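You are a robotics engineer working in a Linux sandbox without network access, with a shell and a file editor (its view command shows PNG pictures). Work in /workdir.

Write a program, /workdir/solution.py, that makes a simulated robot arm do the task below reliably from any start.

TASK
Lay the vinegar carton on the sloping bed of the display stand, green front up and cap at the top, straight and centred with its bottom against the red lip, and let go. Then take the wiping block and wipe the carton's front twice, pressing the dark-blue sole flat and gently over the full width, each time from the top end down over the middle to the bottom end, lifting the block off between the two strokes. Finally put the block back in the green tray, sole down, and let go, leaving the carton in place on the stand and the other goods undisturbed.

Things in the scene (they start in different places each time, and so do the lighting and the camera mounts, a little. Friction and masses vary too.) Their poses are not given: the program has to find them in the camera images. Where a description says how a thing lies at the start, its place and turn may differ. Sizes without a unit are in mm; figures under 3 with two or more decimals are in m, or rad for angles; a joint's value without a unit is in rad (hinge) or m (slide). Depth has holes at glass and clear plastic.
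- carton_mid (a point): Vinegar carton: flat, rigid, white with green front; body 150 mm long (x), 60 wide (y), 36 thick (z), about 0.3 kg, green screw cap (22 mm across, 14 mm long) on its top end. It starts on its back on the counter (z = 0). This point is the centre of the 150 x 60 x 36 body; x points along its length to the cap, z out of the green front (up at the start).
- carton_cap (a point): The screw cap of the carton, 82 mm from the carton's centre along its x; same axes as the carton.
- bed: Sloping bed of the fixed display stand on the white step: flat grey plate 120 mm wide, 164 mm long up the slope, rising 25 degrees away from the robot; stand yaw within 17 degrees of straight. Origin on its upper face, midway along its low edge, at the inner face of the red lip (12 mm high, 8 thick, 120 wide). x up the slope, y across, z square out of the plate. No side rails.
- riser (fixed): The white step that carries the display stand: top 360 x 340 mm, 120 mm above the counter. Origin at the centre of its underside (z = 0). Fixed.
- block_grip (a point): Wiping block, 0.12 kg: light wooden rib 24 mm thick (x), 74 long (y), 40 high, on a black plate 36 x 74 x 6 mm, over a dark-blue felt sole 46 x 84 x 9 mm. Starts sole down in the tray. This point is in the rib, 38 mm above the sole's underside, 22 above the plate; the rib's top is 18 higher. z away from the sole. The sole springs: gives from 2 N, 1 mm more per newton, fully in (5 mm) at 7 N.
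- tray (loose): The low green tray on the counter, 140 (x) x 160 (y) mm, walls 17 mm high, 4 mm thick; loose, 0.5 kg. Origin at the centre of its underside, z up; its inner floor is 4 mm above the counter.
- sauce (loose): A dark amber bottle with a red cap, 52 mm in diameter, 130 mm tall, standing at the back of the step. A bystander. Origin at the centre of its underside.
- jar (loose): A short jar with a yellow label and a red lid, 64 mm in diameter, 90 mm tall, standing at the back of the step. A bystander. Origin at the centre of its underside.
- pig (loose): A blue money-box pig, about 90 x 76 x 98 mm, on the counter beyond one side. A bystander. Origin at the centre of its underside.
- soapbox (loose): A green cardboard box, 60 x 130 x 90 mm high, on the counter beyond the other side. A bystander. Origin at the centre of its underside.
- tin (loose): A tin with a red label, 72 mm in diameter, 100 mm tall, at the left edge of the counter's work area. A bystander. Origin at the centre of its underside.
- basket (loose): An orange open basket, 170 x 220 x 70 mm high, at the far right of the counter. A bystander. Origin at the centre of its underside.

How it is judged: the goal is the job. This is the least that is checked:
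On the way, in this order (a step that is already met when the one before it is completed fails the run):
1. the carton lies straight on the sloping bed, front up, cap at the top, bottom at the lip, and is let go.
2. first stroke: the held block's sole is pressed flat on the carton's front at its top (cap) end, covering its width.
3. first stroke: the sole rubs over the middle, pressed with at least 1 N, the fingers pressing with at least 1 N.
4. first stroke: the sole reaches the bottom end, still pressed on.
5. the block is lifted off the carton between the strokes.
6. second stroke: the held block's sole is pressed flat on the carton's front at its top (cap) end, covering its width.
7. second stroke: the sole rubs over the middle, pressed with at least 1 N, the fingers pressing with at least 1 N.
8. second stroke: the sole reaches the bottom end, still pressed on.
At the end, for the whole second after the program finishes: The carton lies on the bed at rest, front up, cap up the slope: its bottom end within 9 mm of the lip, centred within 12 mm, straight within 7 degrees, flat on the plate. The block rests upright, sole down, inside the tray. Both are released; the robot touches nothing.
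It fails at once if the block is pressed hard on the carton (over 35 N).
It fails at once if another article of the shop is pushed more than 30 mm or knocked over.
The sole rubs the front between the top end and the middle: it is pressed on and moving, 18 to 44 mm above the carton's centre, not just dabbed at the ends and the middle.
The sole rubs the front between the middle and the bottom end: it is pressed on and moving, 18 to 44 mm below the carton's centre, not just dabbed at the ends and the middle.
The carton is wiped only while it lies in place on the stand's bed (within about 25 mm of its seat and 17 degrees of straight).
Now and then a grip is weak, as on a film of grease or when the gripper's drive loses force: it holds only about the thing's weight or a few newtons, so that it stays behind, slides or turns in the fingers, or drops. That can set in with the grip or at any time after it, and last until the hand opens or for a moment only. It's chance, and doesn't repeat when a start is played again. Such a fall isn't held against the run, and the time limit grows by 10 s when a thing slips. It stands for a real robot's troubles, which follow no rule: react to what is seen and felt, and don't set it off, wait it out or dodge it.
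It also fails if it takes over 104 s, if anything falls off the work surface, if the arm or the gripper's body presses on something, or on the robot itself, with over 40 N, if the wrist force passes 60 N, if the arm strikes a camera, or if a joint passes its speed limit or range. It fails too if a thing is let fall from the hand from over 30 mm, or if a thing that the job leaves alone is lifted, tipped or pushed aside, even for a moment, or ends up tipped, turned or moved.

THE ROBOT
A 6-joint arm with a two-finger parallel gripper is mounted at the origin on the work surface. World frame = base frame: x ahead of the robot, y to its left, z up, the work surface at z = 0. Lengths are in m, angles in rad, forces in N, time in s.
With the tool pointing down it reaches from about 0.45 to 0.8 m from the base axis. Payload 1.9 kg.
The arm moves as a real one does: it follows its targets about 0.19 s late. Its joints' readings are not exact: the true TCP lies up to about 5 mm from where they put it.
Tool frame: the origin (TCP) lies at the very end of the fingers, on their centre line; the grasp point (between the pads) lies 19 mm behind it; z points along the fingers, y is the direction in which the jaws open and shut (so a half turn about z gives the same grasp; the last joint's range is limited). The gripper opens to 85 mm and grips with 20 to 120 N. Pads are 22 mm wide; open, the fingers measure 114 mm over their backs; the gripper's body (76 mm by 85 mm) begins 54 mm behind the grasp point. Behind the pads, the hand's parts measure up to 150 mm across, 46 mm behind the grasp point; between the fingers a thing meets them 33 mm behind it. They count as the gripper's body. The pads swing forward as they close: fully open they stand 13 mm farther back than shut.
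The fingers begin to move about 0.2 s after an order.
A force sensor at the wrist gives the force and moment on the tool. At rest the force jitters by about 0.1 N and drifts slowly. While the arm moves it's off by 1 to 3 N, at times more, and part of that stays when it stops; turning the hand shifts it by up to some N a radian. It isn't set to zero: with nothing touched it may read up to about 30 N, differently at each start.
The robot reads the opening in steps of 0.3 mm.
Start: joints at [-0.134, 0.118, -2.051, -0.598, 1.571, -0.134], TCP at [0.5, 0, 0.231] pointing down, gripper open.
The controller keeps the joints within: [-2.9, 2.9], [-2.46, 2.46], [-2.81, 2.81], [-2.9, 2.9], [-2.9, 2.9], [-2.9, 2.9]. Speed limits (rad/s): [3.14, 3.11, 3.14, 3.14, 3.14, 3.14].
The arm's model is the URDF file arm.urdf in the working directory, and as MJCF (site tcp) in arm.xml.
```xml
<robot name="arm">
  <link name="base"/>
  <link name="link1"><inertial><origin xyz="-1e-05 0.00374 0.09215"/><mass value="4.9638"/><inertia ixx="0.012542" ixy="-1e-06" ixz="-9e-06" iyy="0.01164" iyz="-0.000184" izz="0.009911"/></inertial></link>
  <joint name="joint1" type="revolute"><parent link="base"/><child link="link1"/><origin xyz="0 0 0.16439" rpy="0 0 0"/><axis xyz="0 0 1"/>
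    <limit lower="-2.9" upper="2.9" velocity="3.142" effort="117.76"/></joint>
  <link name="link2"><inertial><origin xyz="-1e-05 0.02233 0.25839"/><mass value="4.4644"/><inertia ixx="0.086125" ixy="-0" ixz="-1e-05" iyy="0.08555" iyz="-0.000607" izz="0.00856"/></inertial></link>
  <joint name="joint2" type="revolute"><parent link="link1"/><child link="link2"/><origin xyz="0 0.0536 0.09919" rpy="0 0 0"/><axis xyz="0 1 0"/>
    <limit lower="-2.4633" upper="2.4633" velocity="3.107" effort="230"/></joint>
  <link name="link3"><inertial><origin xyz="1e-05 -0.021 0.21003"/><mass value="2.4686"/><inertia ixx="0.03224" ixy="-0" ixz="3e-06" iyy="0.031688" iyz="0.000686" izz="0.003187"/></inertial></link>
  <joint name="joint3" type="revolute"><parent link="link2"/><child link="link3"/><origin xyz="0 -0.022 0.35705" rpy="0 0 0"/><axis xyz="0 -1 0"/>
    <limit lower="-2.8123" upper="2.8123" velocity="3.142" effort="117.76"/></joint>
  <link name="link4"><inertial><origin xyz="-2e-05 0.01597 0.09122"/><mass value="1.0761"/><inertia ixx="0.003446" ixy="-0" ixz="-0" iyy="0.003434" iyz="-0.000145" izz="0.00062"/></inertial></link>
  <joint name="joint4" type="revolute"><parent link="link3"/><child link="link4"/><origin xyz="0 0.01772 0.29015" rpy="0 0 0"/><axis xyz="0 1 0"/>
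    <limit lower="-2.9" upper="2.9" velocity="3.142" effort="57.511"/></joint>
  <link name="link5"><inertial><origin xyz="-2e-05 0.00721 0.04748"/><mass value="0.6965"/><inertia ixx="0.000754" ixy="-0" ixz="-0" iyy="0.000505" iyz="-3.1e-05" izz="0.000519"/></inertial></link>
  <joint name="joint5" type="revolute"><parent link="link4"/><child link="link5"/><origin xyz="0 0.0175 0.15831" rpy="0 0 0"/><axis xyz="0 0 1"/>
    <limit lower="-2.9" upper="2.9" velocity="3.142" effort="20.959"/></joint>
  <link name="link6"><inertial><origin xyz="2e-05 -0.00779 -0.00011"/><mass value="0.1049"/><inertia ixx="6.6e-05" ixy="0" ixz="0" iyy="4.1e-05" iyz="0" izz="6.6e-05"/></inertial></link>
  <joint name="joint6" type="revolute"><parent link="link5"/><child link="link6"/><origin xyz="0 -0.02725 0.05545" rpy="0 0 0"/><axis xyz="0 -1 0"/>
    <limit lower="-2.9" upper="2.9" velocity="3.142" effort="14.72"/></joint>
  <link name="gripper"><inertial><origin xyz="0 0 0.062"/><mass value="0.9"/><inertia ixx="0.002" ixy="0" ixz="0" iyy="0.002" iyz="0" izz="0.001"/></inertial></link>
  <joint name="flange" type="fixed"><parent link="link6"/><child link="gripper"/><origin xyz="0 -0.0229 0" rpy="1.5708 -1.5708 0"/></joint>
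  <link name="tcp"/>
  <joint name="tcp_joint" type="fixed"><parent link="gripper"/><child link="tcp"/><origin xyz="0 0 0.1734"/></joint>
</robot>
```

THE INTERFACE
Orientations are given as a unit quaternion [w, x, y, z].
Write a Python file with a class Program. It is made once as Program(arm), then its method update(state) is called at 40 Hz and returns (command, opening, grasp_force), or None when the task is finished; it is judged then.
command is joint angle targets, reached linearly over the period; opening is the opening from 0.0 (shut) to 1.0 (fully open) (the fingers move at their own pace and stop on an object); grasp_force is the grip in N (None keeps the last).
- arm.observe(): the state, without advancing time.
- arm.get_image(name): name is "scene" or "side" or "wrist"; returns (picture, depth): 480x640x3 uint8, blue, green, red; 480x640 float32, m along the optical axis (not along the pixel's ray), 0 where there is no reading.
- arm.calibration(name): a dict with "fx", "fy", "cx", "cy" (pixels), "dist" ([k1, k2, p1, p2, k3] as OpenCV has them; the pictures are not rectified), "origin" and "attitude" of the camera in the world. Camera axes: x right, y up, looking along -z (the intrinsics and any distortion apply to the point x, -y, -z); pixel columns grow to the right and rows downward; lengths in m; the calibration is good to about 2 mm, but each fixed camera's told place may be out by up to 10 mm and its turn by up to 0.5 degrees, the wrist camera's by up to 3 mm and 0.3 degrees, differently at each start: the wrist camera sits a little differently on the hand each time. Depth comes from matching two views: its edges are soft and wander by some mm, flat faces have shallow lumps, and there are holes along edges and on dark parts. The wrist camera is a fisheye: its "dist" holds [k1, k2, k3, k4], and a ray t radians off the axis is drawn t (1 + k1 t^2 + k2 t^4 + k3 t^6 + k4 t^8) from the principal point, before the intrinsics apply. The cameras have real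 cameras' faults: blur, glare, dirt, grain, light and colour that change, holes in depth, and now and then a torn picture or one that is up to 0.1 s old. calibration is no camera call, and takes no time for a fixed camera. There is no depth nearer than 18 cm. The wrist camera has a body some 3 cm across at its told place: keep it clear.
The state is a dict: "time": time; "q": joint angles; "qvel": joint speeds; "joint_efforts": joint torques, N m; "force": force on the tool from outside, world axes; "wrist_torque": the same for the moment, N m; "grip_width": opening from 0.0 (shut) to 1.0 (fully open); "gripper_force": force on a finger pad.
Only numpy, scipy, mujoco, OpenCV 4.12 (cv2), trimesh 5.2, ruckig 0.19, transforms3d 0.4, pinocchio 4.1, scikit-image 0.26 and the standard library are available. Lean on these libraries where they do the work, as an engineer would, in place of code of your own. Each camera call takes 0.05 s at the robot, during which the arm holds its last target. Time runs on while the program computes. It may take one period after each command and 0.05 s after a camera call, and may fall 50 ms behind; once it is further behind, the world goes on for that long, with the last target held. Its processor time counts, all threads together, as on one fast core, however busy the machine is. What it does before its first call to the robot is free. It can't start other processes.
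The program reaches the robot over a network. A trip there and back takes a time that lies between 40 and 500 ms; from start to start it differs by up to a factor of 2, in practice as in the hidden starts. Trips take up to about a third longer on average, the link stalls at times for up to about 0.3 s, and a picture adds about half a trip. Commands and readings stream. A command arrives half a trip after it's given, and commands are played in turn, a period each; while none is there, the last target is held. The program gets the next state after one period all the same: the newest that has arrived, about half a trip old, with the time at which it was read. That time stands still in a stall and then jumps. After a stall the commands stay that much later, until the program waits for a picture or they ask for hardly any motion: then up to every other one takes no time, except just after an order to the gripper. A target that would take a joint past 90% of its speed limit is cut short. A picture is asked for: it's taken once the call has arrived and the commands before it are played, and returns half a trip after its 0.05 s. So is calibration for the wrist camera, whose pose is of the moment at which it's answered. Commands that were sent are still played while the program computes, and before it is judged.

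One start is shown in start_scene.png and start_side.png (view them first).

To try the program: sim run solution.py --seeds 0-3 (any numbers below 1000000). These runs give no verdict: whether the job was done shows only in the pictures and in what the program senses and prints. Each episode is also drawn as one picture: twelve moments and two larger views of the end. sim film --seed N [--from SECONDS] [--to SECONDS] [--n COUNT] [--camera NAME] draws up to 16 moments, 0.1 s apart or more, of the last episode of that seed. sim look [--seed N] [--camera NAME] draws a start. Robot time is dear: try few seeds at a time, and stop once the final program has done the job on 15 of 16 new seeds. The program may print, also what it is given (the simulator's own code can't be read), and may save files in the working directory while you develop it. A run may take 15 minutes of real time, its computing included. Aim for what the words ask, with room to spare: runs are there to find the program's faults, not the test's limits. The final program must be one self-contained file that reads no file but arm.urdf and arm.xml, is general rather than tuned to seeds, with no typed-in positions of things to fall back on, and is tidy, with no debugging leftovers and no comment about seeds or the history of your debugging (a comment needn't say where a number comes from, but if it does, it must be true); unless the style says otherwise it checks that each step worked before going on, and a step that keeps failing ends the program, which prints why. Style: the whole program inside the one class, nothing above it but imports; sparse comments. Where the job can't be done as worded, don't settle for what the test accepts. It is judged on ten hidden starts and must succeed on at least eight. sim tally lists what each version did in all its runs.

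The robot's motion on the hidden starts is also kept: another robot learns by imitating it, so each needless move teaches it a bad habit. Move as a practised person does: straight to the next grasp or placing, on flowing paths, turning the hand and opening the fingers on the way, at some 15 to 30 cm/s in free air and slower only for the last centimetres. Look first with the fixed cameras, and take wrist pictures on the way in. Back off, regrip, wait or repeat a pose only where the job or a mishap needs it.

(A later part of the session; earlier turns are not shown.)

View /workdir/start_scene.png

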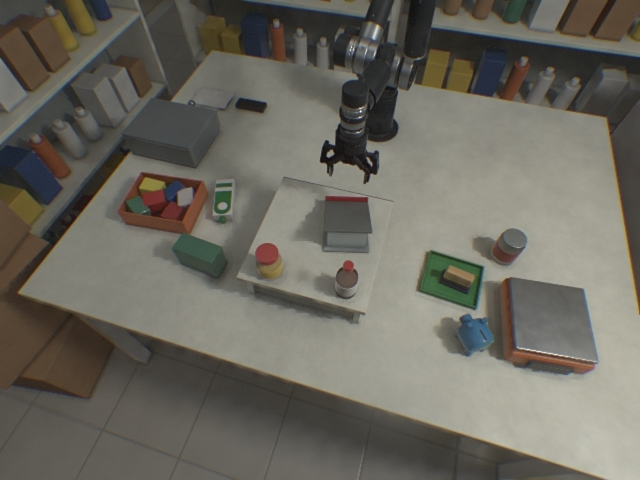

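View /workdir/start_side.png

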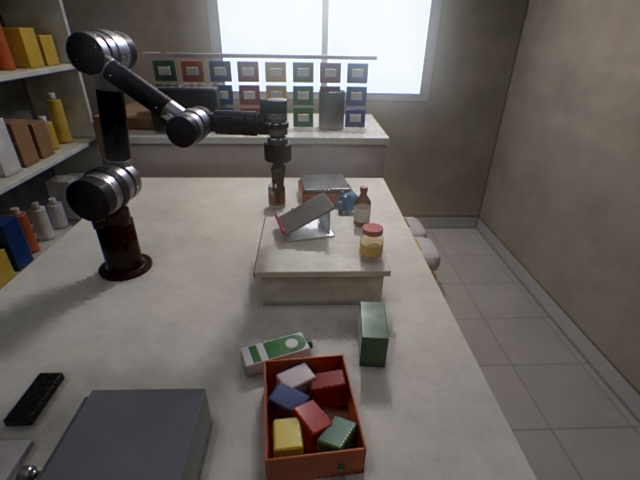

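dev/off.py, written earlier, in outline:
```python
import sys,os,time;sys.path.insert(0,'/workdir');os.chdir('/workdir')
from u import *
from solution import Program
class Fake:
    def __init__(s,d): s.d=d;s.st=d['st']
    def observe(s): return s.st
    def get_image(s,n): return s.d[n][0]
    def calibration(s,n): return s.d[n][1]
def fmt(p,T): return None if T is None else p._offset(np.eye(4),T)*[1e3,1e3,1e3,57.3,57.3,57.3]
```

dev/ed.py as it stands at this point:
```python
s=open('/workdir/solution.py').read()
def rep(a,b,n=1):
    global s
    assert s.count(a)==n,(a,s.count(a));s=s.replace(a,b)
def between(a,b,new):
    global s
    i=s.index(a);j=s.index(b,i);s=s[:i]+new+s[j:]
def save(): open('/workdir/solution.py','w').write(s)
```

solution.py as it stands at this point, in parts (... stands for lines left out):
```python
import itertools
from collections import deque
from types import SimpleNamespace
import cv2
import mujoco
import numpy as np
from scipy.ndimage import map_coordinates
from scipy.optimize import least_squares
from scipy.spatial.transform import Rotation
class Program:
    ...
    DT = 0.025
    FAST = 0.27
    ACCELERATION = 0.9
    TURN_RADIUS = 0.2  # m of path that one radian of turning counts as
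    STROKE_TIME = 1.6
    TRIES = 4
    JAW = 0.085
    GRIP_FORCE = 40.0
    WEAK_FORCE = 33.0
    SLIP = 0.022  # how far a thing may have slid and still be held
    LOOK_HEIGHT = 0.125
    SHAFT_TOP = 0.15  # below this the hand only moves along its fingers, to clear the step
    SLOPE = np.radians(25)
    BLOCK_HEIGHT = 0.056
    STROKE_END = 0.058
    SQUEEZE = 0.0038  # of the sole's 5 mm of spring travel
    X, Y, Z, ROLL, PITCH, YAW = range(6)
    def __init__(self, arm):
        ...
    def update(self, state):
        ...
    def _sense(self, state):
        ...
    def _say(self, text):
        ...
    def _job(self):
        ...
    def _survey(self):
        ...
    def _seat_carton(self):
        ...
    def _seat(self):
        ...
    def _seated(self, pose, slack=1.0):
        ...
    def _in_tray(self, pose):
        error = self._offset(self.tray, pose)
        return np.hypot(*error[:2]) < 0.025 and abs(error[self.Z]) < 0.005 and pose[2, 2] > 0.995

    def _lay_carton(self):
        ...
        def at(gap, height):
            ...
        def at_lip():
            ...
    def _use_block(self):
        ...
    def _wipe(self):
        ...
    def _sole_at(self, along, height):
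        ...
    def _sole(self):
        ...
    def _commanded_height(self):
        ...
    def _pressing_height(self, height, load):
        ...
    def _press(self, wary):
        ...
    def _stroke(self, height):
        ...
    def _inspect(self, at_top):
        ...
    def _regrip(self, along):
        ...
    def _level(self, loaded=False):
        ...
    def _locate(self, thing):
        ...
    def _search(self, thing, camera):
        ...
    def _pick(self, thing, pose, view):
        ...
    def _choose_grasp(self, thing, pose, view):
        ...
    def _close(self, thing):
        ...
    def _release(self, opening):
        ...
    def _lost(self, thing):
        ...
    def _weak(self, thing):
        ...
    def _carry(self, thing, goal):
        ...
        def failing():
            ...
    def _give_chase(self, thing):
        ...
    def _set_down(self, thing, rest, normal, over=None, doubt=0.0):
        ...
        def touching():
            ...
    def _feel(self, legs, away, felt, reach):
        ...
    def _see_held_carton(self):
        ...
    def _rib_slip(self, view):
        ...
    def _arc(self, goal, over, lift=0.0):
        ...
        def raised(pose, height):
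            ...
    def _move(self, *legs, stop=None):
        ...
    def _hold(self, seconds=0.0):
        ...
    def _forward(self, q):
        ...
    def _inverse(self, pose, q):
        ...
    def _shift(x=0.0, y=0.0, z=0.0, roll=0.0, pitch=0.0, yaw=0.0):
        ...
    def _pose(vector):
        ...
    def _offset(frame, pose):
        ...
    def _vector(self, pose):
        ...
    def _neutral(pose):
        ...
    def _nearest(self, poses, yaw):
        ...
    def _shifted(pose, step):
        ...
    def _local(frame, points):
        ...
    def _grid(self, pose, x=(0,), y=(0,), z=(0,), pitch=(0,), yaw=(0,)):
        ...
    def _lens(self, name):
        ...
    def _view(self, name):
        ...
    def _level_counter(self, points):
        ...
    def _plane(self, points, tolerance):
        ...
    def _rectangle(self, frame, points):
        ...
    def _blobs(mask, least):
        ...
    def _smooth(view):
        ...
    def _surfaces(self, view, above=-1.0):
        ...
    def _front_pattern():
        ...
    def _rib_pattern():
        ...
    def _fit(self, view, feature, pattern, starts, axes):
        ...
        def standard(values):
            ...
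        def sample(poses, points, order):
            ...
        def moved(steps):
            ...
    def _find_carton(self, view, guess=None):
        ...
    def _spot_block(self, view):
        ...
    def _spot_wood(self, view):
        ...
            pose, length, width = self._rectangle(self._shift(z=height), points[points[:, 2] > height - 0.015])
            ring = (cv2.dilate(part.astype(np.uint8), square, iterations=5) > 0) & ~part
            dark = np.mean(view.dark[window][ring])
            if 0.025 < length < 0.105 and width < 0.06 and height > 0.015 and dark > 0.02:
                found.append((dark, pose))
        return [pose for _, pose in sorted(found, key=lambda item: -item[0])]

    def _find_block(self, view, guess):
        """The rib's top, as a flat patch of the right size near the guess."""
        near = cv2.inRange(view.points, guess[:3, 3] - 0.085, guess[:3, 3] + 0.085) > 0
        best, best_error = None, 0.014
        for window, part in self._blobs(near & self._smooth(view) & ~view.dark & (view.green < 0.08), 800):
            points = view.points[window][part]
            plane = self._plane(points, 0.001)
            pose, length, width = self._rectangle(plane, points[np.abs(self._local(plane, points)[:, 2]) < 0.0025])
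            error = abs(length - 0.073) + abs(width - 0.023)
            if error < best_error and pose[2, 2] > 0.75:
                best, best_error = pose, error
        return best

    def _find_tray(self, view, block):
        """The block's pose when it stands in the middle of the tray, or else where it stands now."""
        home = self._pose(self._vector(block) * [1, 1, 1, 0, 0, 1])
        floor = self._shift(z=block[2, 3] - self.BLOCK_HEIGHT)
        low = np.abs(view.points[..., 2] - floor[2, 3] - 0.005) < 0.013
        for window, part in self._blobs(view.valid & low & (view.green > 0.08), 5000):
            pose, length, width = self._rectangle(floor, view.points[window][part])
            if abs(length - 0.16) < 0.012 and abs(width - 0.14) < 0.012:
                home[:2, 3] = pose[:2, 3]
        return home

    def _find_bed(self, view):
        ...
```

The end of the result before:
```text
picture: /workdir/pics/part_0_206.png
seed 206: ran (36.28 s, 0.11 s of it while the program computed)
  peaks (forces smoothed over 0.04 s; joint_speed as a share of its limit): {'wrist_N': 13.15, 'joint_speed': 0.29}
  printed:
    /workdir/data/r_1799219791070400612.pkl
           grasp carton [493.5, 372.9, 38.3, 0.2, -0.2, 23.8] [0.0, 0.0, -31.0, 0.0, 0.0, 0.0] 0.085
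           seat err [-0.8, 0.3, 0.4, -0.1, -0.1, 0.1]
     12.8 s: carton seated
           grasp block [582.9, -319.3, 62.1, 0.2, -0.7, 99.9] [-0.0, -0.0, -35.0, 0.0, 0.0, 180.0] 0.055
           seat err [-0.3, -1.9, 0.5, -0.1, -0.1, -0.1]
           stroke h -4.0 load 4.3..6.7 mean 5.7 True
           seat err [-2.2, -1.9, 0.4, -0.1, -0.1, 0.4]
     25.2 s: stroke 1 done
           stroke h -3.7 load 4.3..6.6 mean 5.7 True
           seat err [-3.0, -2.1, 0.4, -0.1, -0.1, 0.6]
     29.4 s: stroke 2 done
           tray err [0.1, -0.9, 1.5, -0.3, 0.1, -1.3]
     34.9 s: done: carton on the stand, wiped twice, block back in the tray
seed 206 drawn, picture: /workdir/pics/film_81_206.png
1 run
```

```bash
cd /workdir/dev; cat > v11.py <<'E'
from off import *
tears=[]
for f in sorted(glob.glob('data/old/r_*'))+sorted(glob.glob('data/r_*')):
    log,pics=run(f)
    w=pics[1];a=Fake({'st':w[3],'wrist':(w[1],w[2]),'scene':(pics[0][1],pics[0][2])});p=Program(a);list(p._survey());o=[]
    for n,r,c,st,tag in pics:
        g=cv2.GaussianBlur(r[0].astype('f4').mean(2),(9,1),0);d=np.abs(np.diff(g,axis=0)).mean(1);e=d[2:-2]-np.maximum(d[:-4],d[4:])
        if e.max()>1.5 and e.max()>.8*np.median(d): tears.append((e.max(),e.argmax()+2,r,n))
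        if n=='wrist' and tag.endswith('_locate/_view') and '_seat_carton' not in tag:
            a.d[n]=(r,c);a.st=st;v=p._view(n);guess=p.hand@p._shift(.01,0,-.125)
            near = cv2.inRange(v.points, guess[:3, 3] - 0.085, guess[:3, 3] + 0.085) > 0;c=[]
            for window, part in p._blobs(near & p._smooth(v) & ~v.dark & (v.green < 0.08), 800):
                pts=v.points[window][part];pl=p._plane(pts,.001);k=np.abs(p._local(pl,pts)[:,2])<.0025;ps,L,W=p._rectangle(pl,pts[k])
                if abs(L-.073)+abs(W-.023)<.03:c.append('%.0fx%.0f z%.0f t%.1f in%.2f'%(L*1e3,W*1e3,ps[2,3]*1e3,np.degrees(np.arccos(ps[2,2])),k.mean()))
            o.append(' & '.join(c))
    print(f[-12:-4],' | '.join(o))
tears.sort(key=lambda t:-t[0]);print([(round(float(t[0]),1),int(t[1]),t[3]) for t in tears])
cv2.imwrite('pics/a.png',np.hstack([np.vstack([t[2][0],cv2.applyColorMap((t[2][1]*500).clip(0,255).astype('u1'),20)]) for t in tears[:3]]))
E
python v11.py
```

View /workdir/pics/a.png

View /workdir/pics/part_0_206.png

```text
68000768 67x32 z-1 t1.1 in1.00 & 70x22 z60 t0.5 in0.99 | 72x50 z2 t0.4 in1.00 & 71x23 z62 t0.8 in0.99 | 73x49 z3 t0.5 in1.00 & 71x22 z62 t0.4 in0.98 | 65x44 z2 t0.5 in1.00 & 74x51 z2 t0.2 in1.00 & 71x22 z62 t0.6 in0.99 & 58x28 z2 t0.7 in1.00
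03423357 70x37 z4 t0.7 in1.00 & 71x22 z64 t0.1 in0.98 | 63x34 z6 t0.5 in1.00 & 82x43 z6 t0.2 in1.00 & 70x22 z66 t0.5 in0.98 & 65x28 z6 t0.9 in1.00
10133945 71x21 z63 t0.1 in0.99 | 81x11 z5 t4.9 in0.99 & 70x22 z65 t0.1 in0.99 | 77x10 z5 t6.2 in1.00 & 70x22 z65 t0.2 in0.99
58812107 71x21 z60 t0.5 in0.99 | 79x26 z3 t1.6 in1.00 & 91x34 z3 t0.3 in1.00 & 71x22 z63 t0.1 in0.98 | 73x27 z3 t1.0 in1.00 & 71x23 z63 t0.1 in0.99
50625156 71x22 z60 t0.6 in0.99 & 77x21 z0 t0.8 in0.99 | 82x21 z2 t2.3 in1.00 & 71x21 z62 t0.2 in0.99
39930235 70x22 z63 t0.1 in0.99 | 71x22 z65 t0.6 in0.99
05680331 71x22 z63 t0.4 in0.99 | 80x12 z7 t2.9 in1.00 & 71x22 z65 t0.8 in0.99
51321853 73x22 z59 t0.6 in0.99 & 54x29 z-1 t0.8 in0.99 | 68x37 z2 t0.6 in1.00 & 79x43 z2 t0.1 in1.00 & 72x22 z62 t0.6 in0.98 & 54x28 z2 t0.7 in1.00
96540424 72x21 z64 t0.4 in0.98 & 72x16 z116 t85.8 in1.00 | 71x21 z67 t0.2 in0.98
58283914 71x23 z63 t0.7 in0.99 | 88x18 z5 t2.8 in1.00 & 71x23 z65 t0.9 in0.98
96671770 71x22 z63 t0.4 in0.99 | 72x22 z65 t0.6 in0.99
31640278 64x18 z5 t2.5 in1.00 & 96x27 z5 t1.2 in1.00 & 71x23 z65 t0.3 in0.99 & 83x21 z5 t1.3 in1.00 | 75x21 z7 t1.4 in0.99 & 72x23 z67 t0.8 in0.99
03724560 
64090900 95x22 z4 t0.4 in1.00 & 71x23 z63 t0.6 in0.99 | 85x21 z5 t1.9 in1.00 & 72x22 z64 t0.2 in0.98
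73243559 71x23 z62 t0.2 in0.99 | 71x14 z4 t3.1 in1.00 & 71x23 z64 t0.3 in0.98
06026995 71x22 z64 t0.3 in0.99 | 73x15 z5 t3.3 in0.99 & 70x23 z65 t0.5 in0.99 | 82x18 z5 t2.3 in0.99 & 71x22 z66 t0.4 in0.99
50318744 84x12 z2 t2.3 in0.99 & 71x22 z62 t0.5 in0.99 | 81x9 z48 t13.7 in0.99 & 72x39 z30 t14.2 in0.86 | 82x8 z48 t15.0 in0.99 & 71x39 z30 t13.9 in0.87 |  | 83x9 z48 t16.7 in0.95 & 72x39 z31 t13.9 in0.88 | 81x8 z49 t10.5 in0.99 & 71x46 z32 t14.0 in0.87 | 72x39 z31 t14.1 in0.88 & 82x8 z48 t12.2 in0.99
67908494 67x17 z1 t1.7 in1.00 & 71x22 z61 t0.6 in0.98 | 70x23 z178 t0.8 in0.99 | 74x20 z4 t0.5 in1.00 & 72x23 z63 t0.5 in0.98
12625241 71x21 z62 t0.1 in0.99 | 70x22 z64 t0.5 in0.99
25202203 72x23 z58 t0.5 in0.99 | 89x21 z-1 t1.6 in1.00 & 71x22 z60 t0.1 in0.98
63826006 72x22 z62 t0.3 in0.99 | 71x22 z65 t0.2 in0.98
65646136 70x23 z63 t0.6 in0.99 | 87x14 z5 t2.0 in1.00 & 71x22 z65 t0.5 in0.99
07052474 57x21 z4 t1.0 in1.00 & 89x33 z3 t0.7 in1.00 & 71x23 z63 t0.5 in0.98 & 82x27 z3 t1.3 in1.00 | 74x25 z5 t0.7 in1.00 & 92x33 z5 t0.6 in1.00 & 69x22 z65 t0.2 in0.99 & 69x22 z4 t2.8 in1.00
89159880 71x22 z62 t0.2 in0.99 | 71x22 z64 t0.1 in0.98
48203395 71x23 z62 t0.6 in0.99 | 70x22 z63 t0.4 in0.98
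58300499 59x17 z3 t0.6 in0.99 & 72x23 z63 t0.2 in0.99 & 91x29 z3 t1.3 in1.00 | 66x25 z4 t0.9 in0.99 & 72x22 z64 t0.2 in0.99 & 96x28 z4 t1.1 in1.00
26142451 81x36 z1 t1.1 in1.00 & 71x23 z61 t0.7 in0.98 | 80x30 z3 t0.3 in1.00 & 71x22 z62 t0.4 in0.99
26522650 71x21 z63 t0.4 in0.99 & 95x26 z3 t0.7 in1.00 | 79x24 z5 t1.4 in0.99 & 72x23 z65 t0.7 in0.99
27873197 71x22 z65 t1.1 in0.98 | 70x22 z66 t0.1 in0.99
54456127 60x24 z0 t0.3 in1.00 & 70x22 z60 t0.3 in0.99 & 52x23 z-0 t0.5 in1.00 & 68x29 z-0 t0.4 in1.00 | 69x28 z2 t0.2 in1.00 & 83x35 z2 t0.3 in1.00 & 72x22 z62 t0.2 in0.99 & 61x23 z2 t0.1 in1.00
70400612 68x21 z2 t0.3 in1.00 & 71x23 z62 t0.8 in0.99 | 70x22 z4 t0.7 in1.00 & 71x23 z64 t0.3 in0.98
[(16.3, 245, 'wrist'), (16.1, 244, 'wrist'), (11.8, 261, 'wrist'), (10.1, 450, 'wrist'), (9.9, 227, 'wrist'), (9.7, 243, 'wrist'), (8.6, 235, 'wrist'), (8.5, 269, 'wrist'), (8.4, 235, 'wrist'), (8.1, 259, 'wrist'), (8.0, 259, 'wrist'), (7.9, 465, 'wrist'), (7.7, 464, 'wrist'), (7.5, 286, 'wrist'), (7.5, 238, 'wrist'), (7.4, 397, 'wrist'), (7.3, 447, 'wrist'), (7.2, 454, 'wrist'), (7.2, 237, 'wrist'), (7.2, 101, 'wrist'), (7.1, 241, 'wrist'), (7.1, 236, 'wrist'), (6.8, 286, 'wrist'), (6.8, 269, 'wrist'), (6.8, 437, 'wrist'), (6.7, 151, 'wrist'), (6.7, 103, 'wrist'), (6.7, 99, 'wrist'), (6.7, 237, 'wrist'), (6.7, 340, 'wrist'), (6.6, 238, 'wrist'), (6.5, 51, 'side'), (6.5, 237, 'wrist'), (6.4, 238, 'wrist'), (6.3, 269, 'wrist'), (6.2, 247, 'wrist'), (6.1, 277, 'wrist'), (6.1, 238, 'wrist'), (6.1, 253, 'wrist'), (5.9, 297, 'wrist'), (5.9, 273, 'wrist'), (5.8, 238, 'wrist'), (5.8, 283, 'wrist'), (5.8, 237, 'wrist'), (5.7, 250, 'wrist'), (5.7, 263, 'wrist'), (5.6, 235, 'wrist'), (5.6, 325, 'wrist'), (5.6, 457, 'wrist'), (5.6, 239, 'wrist'), (5.6, 239, 'wrist'), (5.5, 237, 'wrist'), (5.5, 245, 'wrist'), (5.5, 238, 'wrist'), (5.5, 235, 'wrist'), (5.5, 295, 'wrist'), (5.4, 223, 'wrist'), (5.3, 295, 'wrist'), (5.3, 242, 'wrist'), (5.3, 295, 'wrist'), (5.3, 234, 'wrist'), (5.3, 245, 'wrist'),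 (5.2, 330, 'wrist'), (5.2, 258, 'wrist'), (5.2, 298, 'wrist'), (5.2, 310, 'wrist'), (5.2, 250, 'wrist'), (5.2, 138, 'wrist'), (5.2, 305, 'wrist'), (5.1, 281, 'wrist'), (5.1, 315, 'wrist'), (5.1, 104, 'wrist'), (5.1, 214, 'wrist'), (5.1, 234, 'wrist'), (5.1, 102, 'wrist'), (5.1, 242, 'wrist'), (5.0, 277, 'wrist'), (5.0, 151, 'wrist'), (5.0, 238, 'wrist'), (5.0, 246, 'wrist'), (5.0, 457, 'wrist'), (5.0, 236, 'wrist'), (5.0, 151, 'wrist'), (4.9, 293, 'wrist'), (4.9, 260, 'wrist'), (4.9, 248, 'wrist'), (4.9, 241, 'wrist'), (4.9, 401, 'wrist'), (4.9, 137, 'wrist'), (4.9, 234, 'wrist'), (4.9, 298, 'wrist'), (4.8, 309, 'wrist'), (4.8, 245, 'wrist'), (4.8, 282, 'wrist'), (4.8, 241, 'wrist'), (4.8, 148, 'wrist'), (4.8, 245, 'wrist'), (4.8, 219, 'wrist'), (4.8, 239, 'wrist'), (4.7, 211, 'wrist'), (4.7, 282, 'wrist'), (4.7, 252, 'wrist'), (4.7, 233, 'wrist'), (4.7, 298, 'wrist'), (4.6, 220, 'wrist'), (4.6, 237, 'wrist'), (4.5, 459, 'wrist'), (4.5, 245, 'wrist'), (4.5, 242, 'wrist'), (4.5, 246, 'wrist'), (4.5, 295, 'wrist'), (4.4, 221, 'wrist'), (4.4, 298, 'wrist'), (4.4, 476, 'wrist'), (4.4, 248, 'wrist'), (4.4, 243, 'wrist'), (4.4, 464, 'wrist'), (4.4, 245, 'wrist'), (4.3, 223, 'wrist'), (4.3, 282, 'wrist'), (4.3, 217, 'wrist'), (4.3, 244, 'wrist'), (4.3, 272, 'wrist'), (4.3, 236, 'wrist'), (4.2, 239, 'wrist'), (4.2, 236, 'wrist'), (4.2, 233, 'wrist'), (4.2, 295, 'wrist'), (4.2, 289, 'wrist'), (4.2, 103, 'wrist'), (4.1, 245, 'wrist'), (4.1, 233, 'wrist'), (4.1, 201, 'wrist'), (4.1, 260, 'wrist'), (4.1, 245, 'wrist'), (4.1, 171, 'scene'), (4.1, 246, 'wrist'), (4.1, 233, 'wrist'), (4.1, 293, 'wrist'), (4.1, 205, 'wrist'), (4.1, 276, 'wrist'), (4.1, 273, 'wrist'), (4.0, 244, 'wrist'), (4.0, 106, 'wrist'), (4.0, 235, 'wrist'), (4.0, 450, 'wrist'), (4.0, 290, 'wrist'), (3.9, 302, 'wrist'), (3.9, 253, 'wrist'), (3.9, 301, 'wrist'), (3.9, 236, 'wrist'), (3.9, 236, 'wrist'), (3.9, 106, 'wrist'), (3.8, 292, 'wrist'), (3.8, 254, 'wrist'), (3.8, 316, 'wrist'), (3.7, 238, 'wrist'), (3.7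, 320, 'wrist'), (3.7, 228, 'wrist'), (3.7, 164, 'scene'), (3.7, 247, 'wrist'), (3.7, 268, 'scene'), (3.7, 345, 'wrist'), (3.7, 294, 'wrist'), (3.7, 451, 'wrist'), (3.7, 247, 'wrist'), (3.6, 238, 'wrist'), (3.6, 234, 'wrist'), (3.6, 211, 'wrist'), (3.6, 238, 'wrist'), (3.6, 208, 'scene'), (3.6, 296, 'wrist'), (3.5, 249, 'wrist'), (3.5, 247, 'wrist'), (3.5, 225, 'wrist'), (3.5, 160, 'scene'), (3.5, 291, 'wrist'), (3.5, 236, 'wrist'), (3.4, 241, 'wrist'), (3.4, 79, 'wrist'), (3.4, 107, 'wrist'), (3.4, 154, 'wrist'), (3.4, 226, 'wrist'), (3.4, 234, 'wrist'), (3.4, 219, 'wrist'), (3.3, 260, 'wrist'), (3.3, 101, 'wrist'), (3.3, 120, 'wrist'), (3.3, 221, 'wrist'), (3.3, 294, 'wrist'), (3.3, 296, 'wrist'), (3.3, 84, 'wrist'), (3.3, 233, 'wrist'), (3.3, 244, 'wrist'), (3.2, 160, 'scene'), (3.2, 193, 'wrist'), (3.2, 241, 'wrist'), (3.2, 237, 'wrist'), (3.2, 235, 'wrist'), (3.2, 160, 'scene'), (3.2, 234, 'wrist'), (3.2, 234, 'wrist'), (3.1, 101, 'wrist'), (3.1, 223, 'wrist'), (3.1, 242, 'wrist'), (3.1, 222, 'wrist'), (3.0, 296, 'wrist'), (3.0, 174, 'scene'), (3.0, 284, 'wrist'), (3.0, 136, 'wrist'), (3.0, 237, 'wrist'), (3.0, 273, 'wrist'), (3.0, 77, 'wrist'), (3.0, 236, 'wrist'), (3.0, 237, 'wrist'), (2.9, 14, 'wrist'), (2.9, 275, 'wrist'), (2.9, 209, 'scene'), (2.8, 220, 'wrist'), (2.8, 164, 'scene'), (2.8, 34, 'scene'), (2.8, 150, 'wrist'), (2.8, 234, 'wrist'), (2.7, 474, 'wrist'), (2.7, 384, 'wrist'), (2.7, 272, 'wrist'), (2.7, 216, 'scene'), (2.7, 233, 'wrist'), (2.7, 230, 'wrist'), (2.6, 230, 'wrist'), (2.6, 281, 'wrist'), (2.6, 278, 'wrist'), (2.6, 416, 'wrist'), (2.6, 289, 'wrist'), (2.6, 233, 'wrist'), (2.6, 249, 'wrist'), (2.5, 435, 'wrist'), (2.4, 8, 'wrist'), (2.4, 224, 'wrist'), (2.4, 417, 'wrist'), (2.3, 199, 'wrist'), (2.3, 144, 'wrist'), (2.3, 92, 'wrist'), (2.3, 90, 'wrist'), (2.3, 439, 'wrist'), (2.3, 219, 'wrist'), (2.3, 432, 'wrist'), (2.2, 155, 'wrist'), (2.2, 207, 'wrist'), (2.2, 123, 'wrist'), (2.2, 416, 'wrist'), (2.1, 87, 'wrist'), (2.1, 229, 'scene'),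 (2.1, 87, 'wrist'), (2.1, 337, 'wrist'), (2.1, 416, 'wrist'), (2.0, 149, 'scene'), (2.0, 149, 'wrist'), (2.0, 455, 'wrist'), (2.0, 289, 'wrist'), (2.0, 432, 'wrist'), (2.0, 451, 'wrist'), (1.9, 98, 'wrist'), (1.9, 232, 'wrist'), (1.9, 243, 'scene'), (1.9, 262, 'scene'), (1.9, 269, 'wrist'), (1.9, 80, 'wrist'), (1.9, 473, 'wrist'), (1.8, 229, 'scene'), (1.8, 16, 'wrist'), (1.8, 120, 'wrist'), (1.8, 31, 'wrist'), (1.8, 391, 'wrist'), (1.8, 99, 'wrist'), (1.8, 438, 'wrist'), (1.8, 281, 'wrist'), (1.8, 236, 'wrist'), (1.8, 219, 'wrist'), (1.8, 95, 'wrist'), (1.8, 463, 'wrist'), (1.8, 410, 'wrist'), (1.7, 236, 'scene'), (1.7, 224, 'wrist'), (1.7, 99, 'wrist'), (1.7, 236, 'scene'), (1.7, 22, 'wrist'), (1.7, 387, 'wrist'), (1.7, 469, 'wrist'), (1.6, 122, 'wrist'), (1.6, 358, 'wrist'), (1.6, 406, 'wrist'), (1.6, 10, 'wrist'), (1.6, 451, 'wrist'), (1.6, 350, 'wrist'), (1.6, 437, 'wrist'), (1.6, 394, 'wrist'), (1.6, 147, 'wrist'), (1.6, 17, 'wrist')]
```

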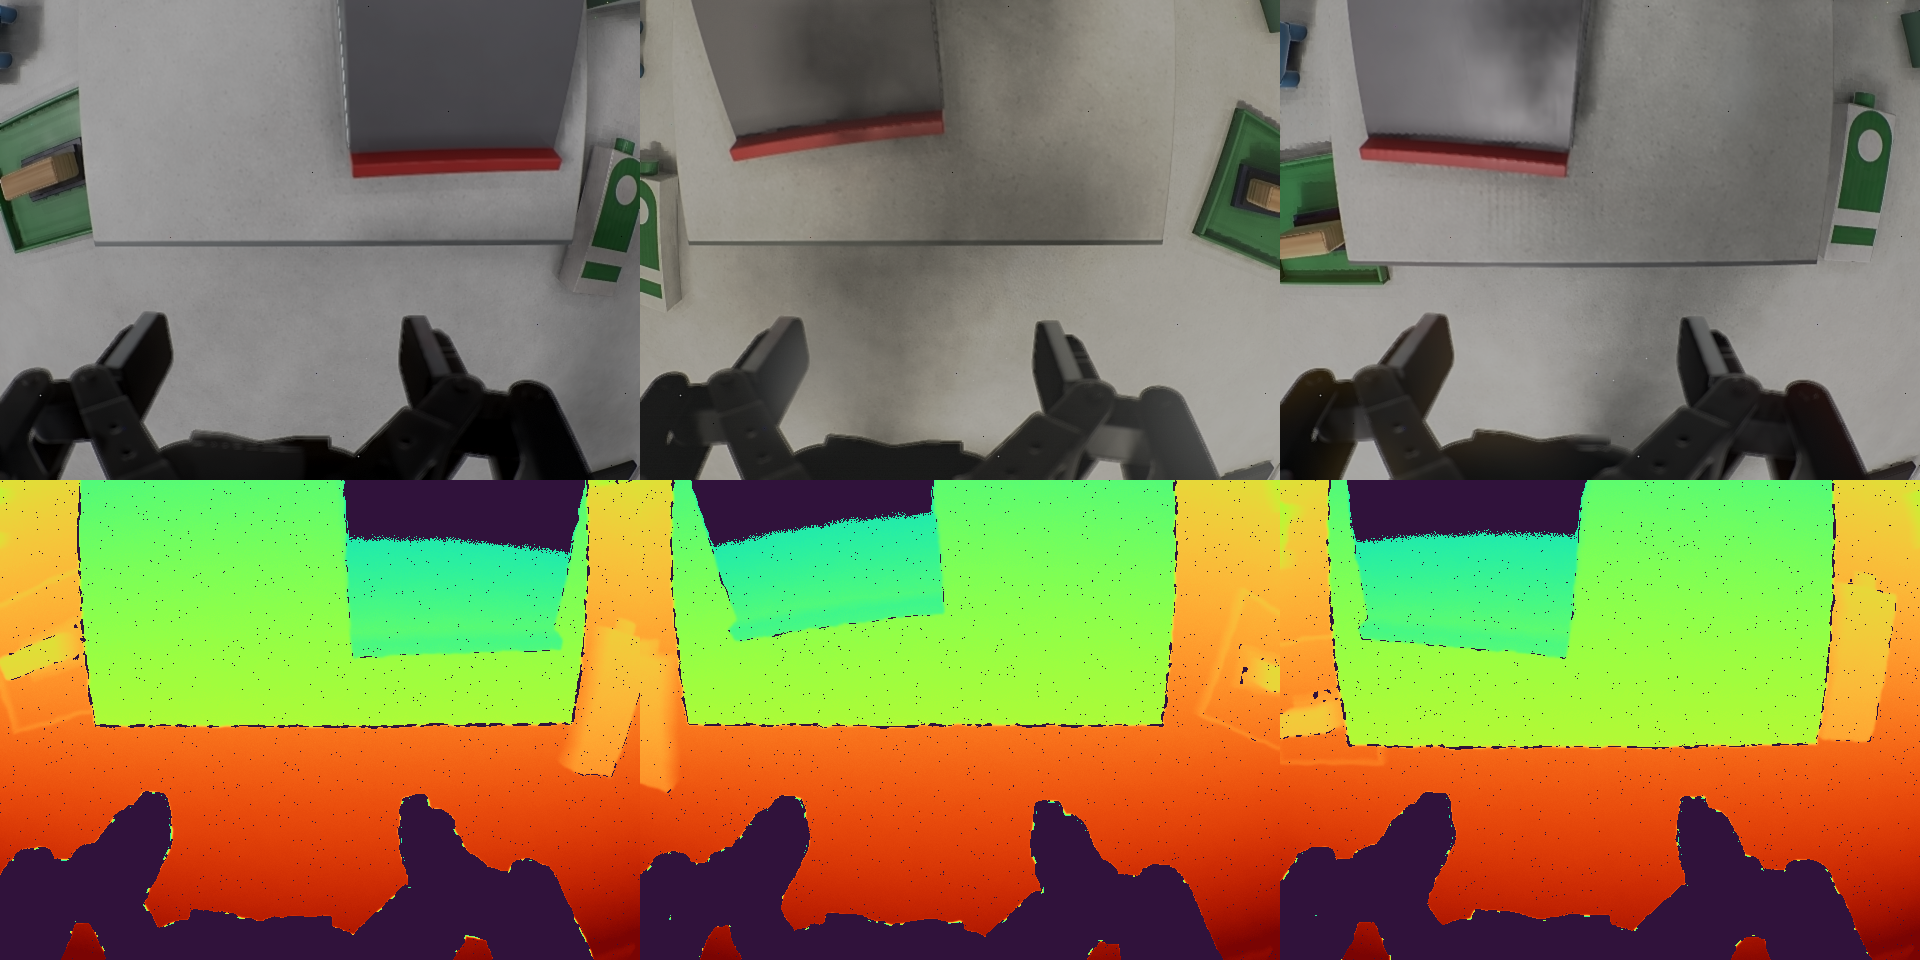

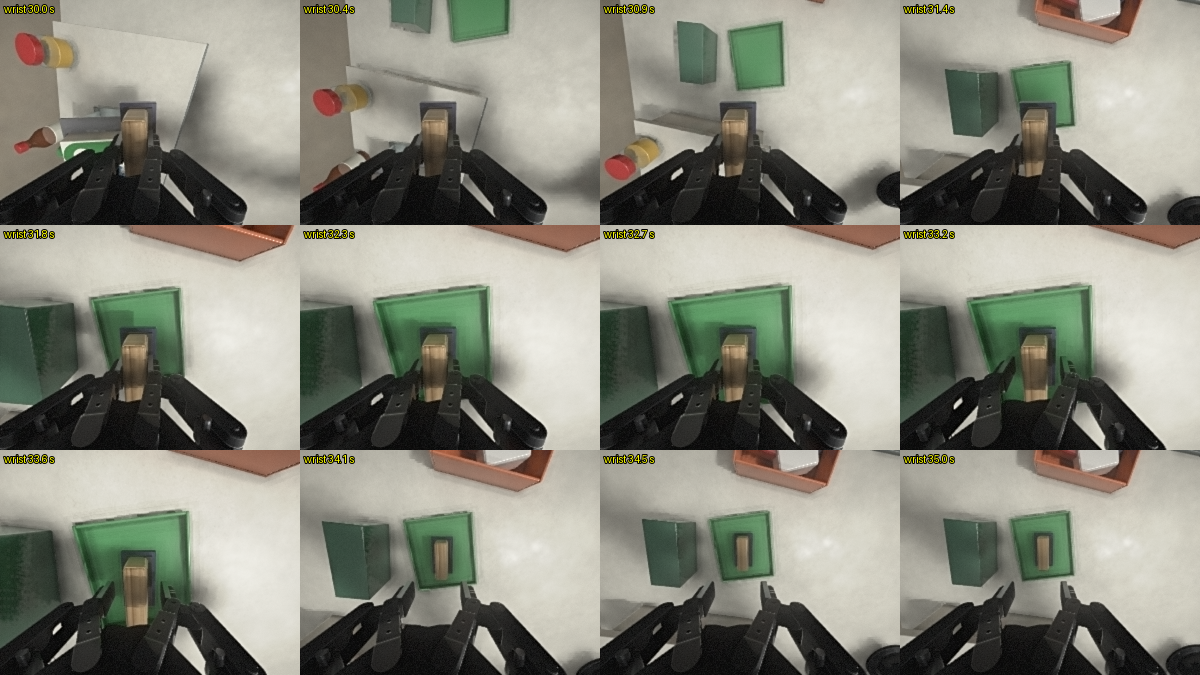

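```bash
cd /workdir/dev; python - <<'E'
from ed import *
between("    def _find_block(","    def _find_tray(",'''    def _find_block(self, view, guess):
        """The rib's top: a flat patch of the right size, near the guess, that stands above its surroundings."""
        near = cv2.inRange(view.points, guess[:3, 3] - 0.085, guess[:3, 3] + 0.085) > 0
        surfaces = self._surfaces(view)
        best, best_error = None, 0.012
        for window, part in self._blobs(near & self._smooth(view) & ~view.dark & (view.green < 0.08), 800):
            points = view.points[window][part]
            plane = self._plane(points, 0.001)
            pose, length, width = self._rectangle(plane, points[np.abs(self._local(plane, points)[:, 2]) < 0.0025])
            error = abs(length - 0.071) + abs(width - 0.022)
            if error > best_error or pose[2, 2] < 0.75:
                continue
            x, y, z = self._local(pose, surfaces).T
            beside = z[(np.abs(x) < 0.04) & (np.abs(y) > 0.015) & (np.abs(y) < 0.035)]
            if len(beside) > 10 and np.mean(beside < -0.03) > 0.6:
                best, best_error = pose, error
        return best

''')
rep("abs(error[self.Z]) < 0.005 and","abs(error[self.Z]) < 0.01 and")
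save()
E
cat > v12.py <<'E'
from off import *
for f in sorted(glob.glob('data/old/r_*'))+sorted(glob.glob('data/r_*')):
    log,pics=run(f)
    w=pics[1];a=Fake({'st':w[3],'wrist':(w[1],w[2])});p=Program(a);o=[]
    for n,r,c,st,tag in pics:
        if n=='wrist' and tag.endswith('_locate/_view') and '_seat_carton' not in tag:
            a.d[n]=(r,c);a.st=st;v=p._view(n);rs=[]
            for dx,dy in((.01,0),(.03,.02),(-.01,-.02),(.015,.008)):
                b=p._find_block(v,p.hand@p._shift(dx,dy,-.125));rs.append(None if b is None else round(b[2,3]*1e3))
            o.append(rs[0] if len(set(rs))==1 else rs)
    print(o,end=' ')
E
python v12.py; cd ..; echo; sim run solution.py --seeds 300-307 | grep -v printed
```

```text
[60, 62, 62, 62] [64, 66] [63, 65, 65] [60, 63, 63] [60, 62] [63, 65] [63, 65] [59, 62] [64, 67] [63, 65] [63, 65] [65, 67] [] [63, 64] [62, 64] [64, 65, 66] [62, None, None, None, None, None, None] [61, 178, 63] [62, 64] [58, 60] [62, 65] [63, 65] [63, 65] [62, 64] [62, 63] [63, 64] [61, 62] [63, 65] [65, 66] [60, 62] [62, 64] 
seed 300: ran (34.57 s, 0.23 s of it while the program computed)
  peaks (forces smoothed over 0.04 s; joint_speed as a share of its limit): {'wrist_N': 12.97, 'joint_speed': 0.43}
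     12.2 s: carton seated
     24.1 s: stroke 1 done
     28.1 s: stroke 2 done
     33.2 s: done: carton on the stand, wiped twice, block back in the tray
seed 301: ran (36.28 s, 0.15 s of it while the program computed)
  peaks (forces smoothed over 0.04 s; joint_speed as a share of its limit): {'wrist_N': 13.01, 'joint_speed': 0.33}
     12.9 s: carton seated
     25.0 s: stroke 1 done
     29.4 s: stroke 2 done
     34.9 s: done: carton on the stand, wiped twice, block back in the tray
seed 302: ran (34.98 s, 0.05 s of it while the program computed)
  peaks (forces smoothed over 0.04 s; joint_speed as a share of its limit): {'wrist_N': 13.52, 'joint_speed': 0.33}
     12.0 s: carton seated
     24.0 s: stroke 1 done
     28.0 s: stroke 2 done
     33.6 s: done: carton on the stand, wiped twice, block back in the tray
seed 303: ran (35.99 s, 0.11 s of it while the program computed)
  peaks (forces smoothed over 0.04 s; joint_speed as a share of its limit): {'wrist_N': 18.69, 'joint_speed': 0.36}
     12.2 s: carton seated
     24.8 s: stroke 1 done
     28.9 s: stroke 2 done
     34.6 s: done: carton on the stand, wiped twice, block back in the tray
seed 304: ran (36.68 s, 0.15 s of it while the program computed)
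  peaks (forces smoothed over 0.04 s; joint_speed as a share of its limit): {'wrist_N': 17.81, 'joint_speed': 0.41}
     14.0 s: carton seated
     25.9 s: stroke 1 done
     30.1 s: stroke 2 done
     35.3 s: done: carton on the stand, wiped twice, block back in the tray
seed 305: ran (35.6 s, 0.28 s of it while the program computed)
  peaks (forces smoothed over 0.04 s; joint_speed as a share of its limit): {'wrist_N': 16.11, 'joint_speed': 0.32}
     12.7 s: carton seated
     24.8 s: stroke 1 done
     28.8 s: stroke 2 done
     34.2 s: done: carton on the stand, wiped twice, block back in the tray
seed 306: ran (34.58 s, 0.15 s of it while the program computed)
  peaks (forces smoothed over 0.04 s; joint_speed as a share of its limit): {'wrist_N': 11.83, 'joint_speed': 0.38}
     11.7 s: carton seated
     23.9 s: stroke 1 done
     27.9 s: stroke 2 done
     33.2 s: done: carton on the stand, wiped twice, block back in the tray
seed 307: ran (34.1 s, 0.2 s of it while the program computed)
  peaks (forces smoothed over 0.04 s; joint_speed as a share of its limit): {'wrist_N': 57.69, 'joint_speed': 0.4}
     12.1 s: carton seated
     23.6 s: stroke 1 done
     27.4 s: stroke 2 done
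     32.7 s: done: carton on the stand, wiped twice, block back in the tray
seed 300 drawn, picture: /workdir/pics/film_89_300.png
seed 301 drawn, picture: /workdir/pics/film_89_301.png
seed 302 drawn, picture: /workdir/pics/film_89_302.png
seed 303 drawn, picture: /workdir/pics/film_89_303.png
seed 304 drawn, picture: /workdir/pics/film_89_304.png
seed 305 drawn, picture: /workdir/pics/film_89_305.png
seed 306 drawn, picture: /workdir/pics/film_89_306.png
seed 307 drawn, picture: /workdir/pics/film_89_307.png
8 run
```

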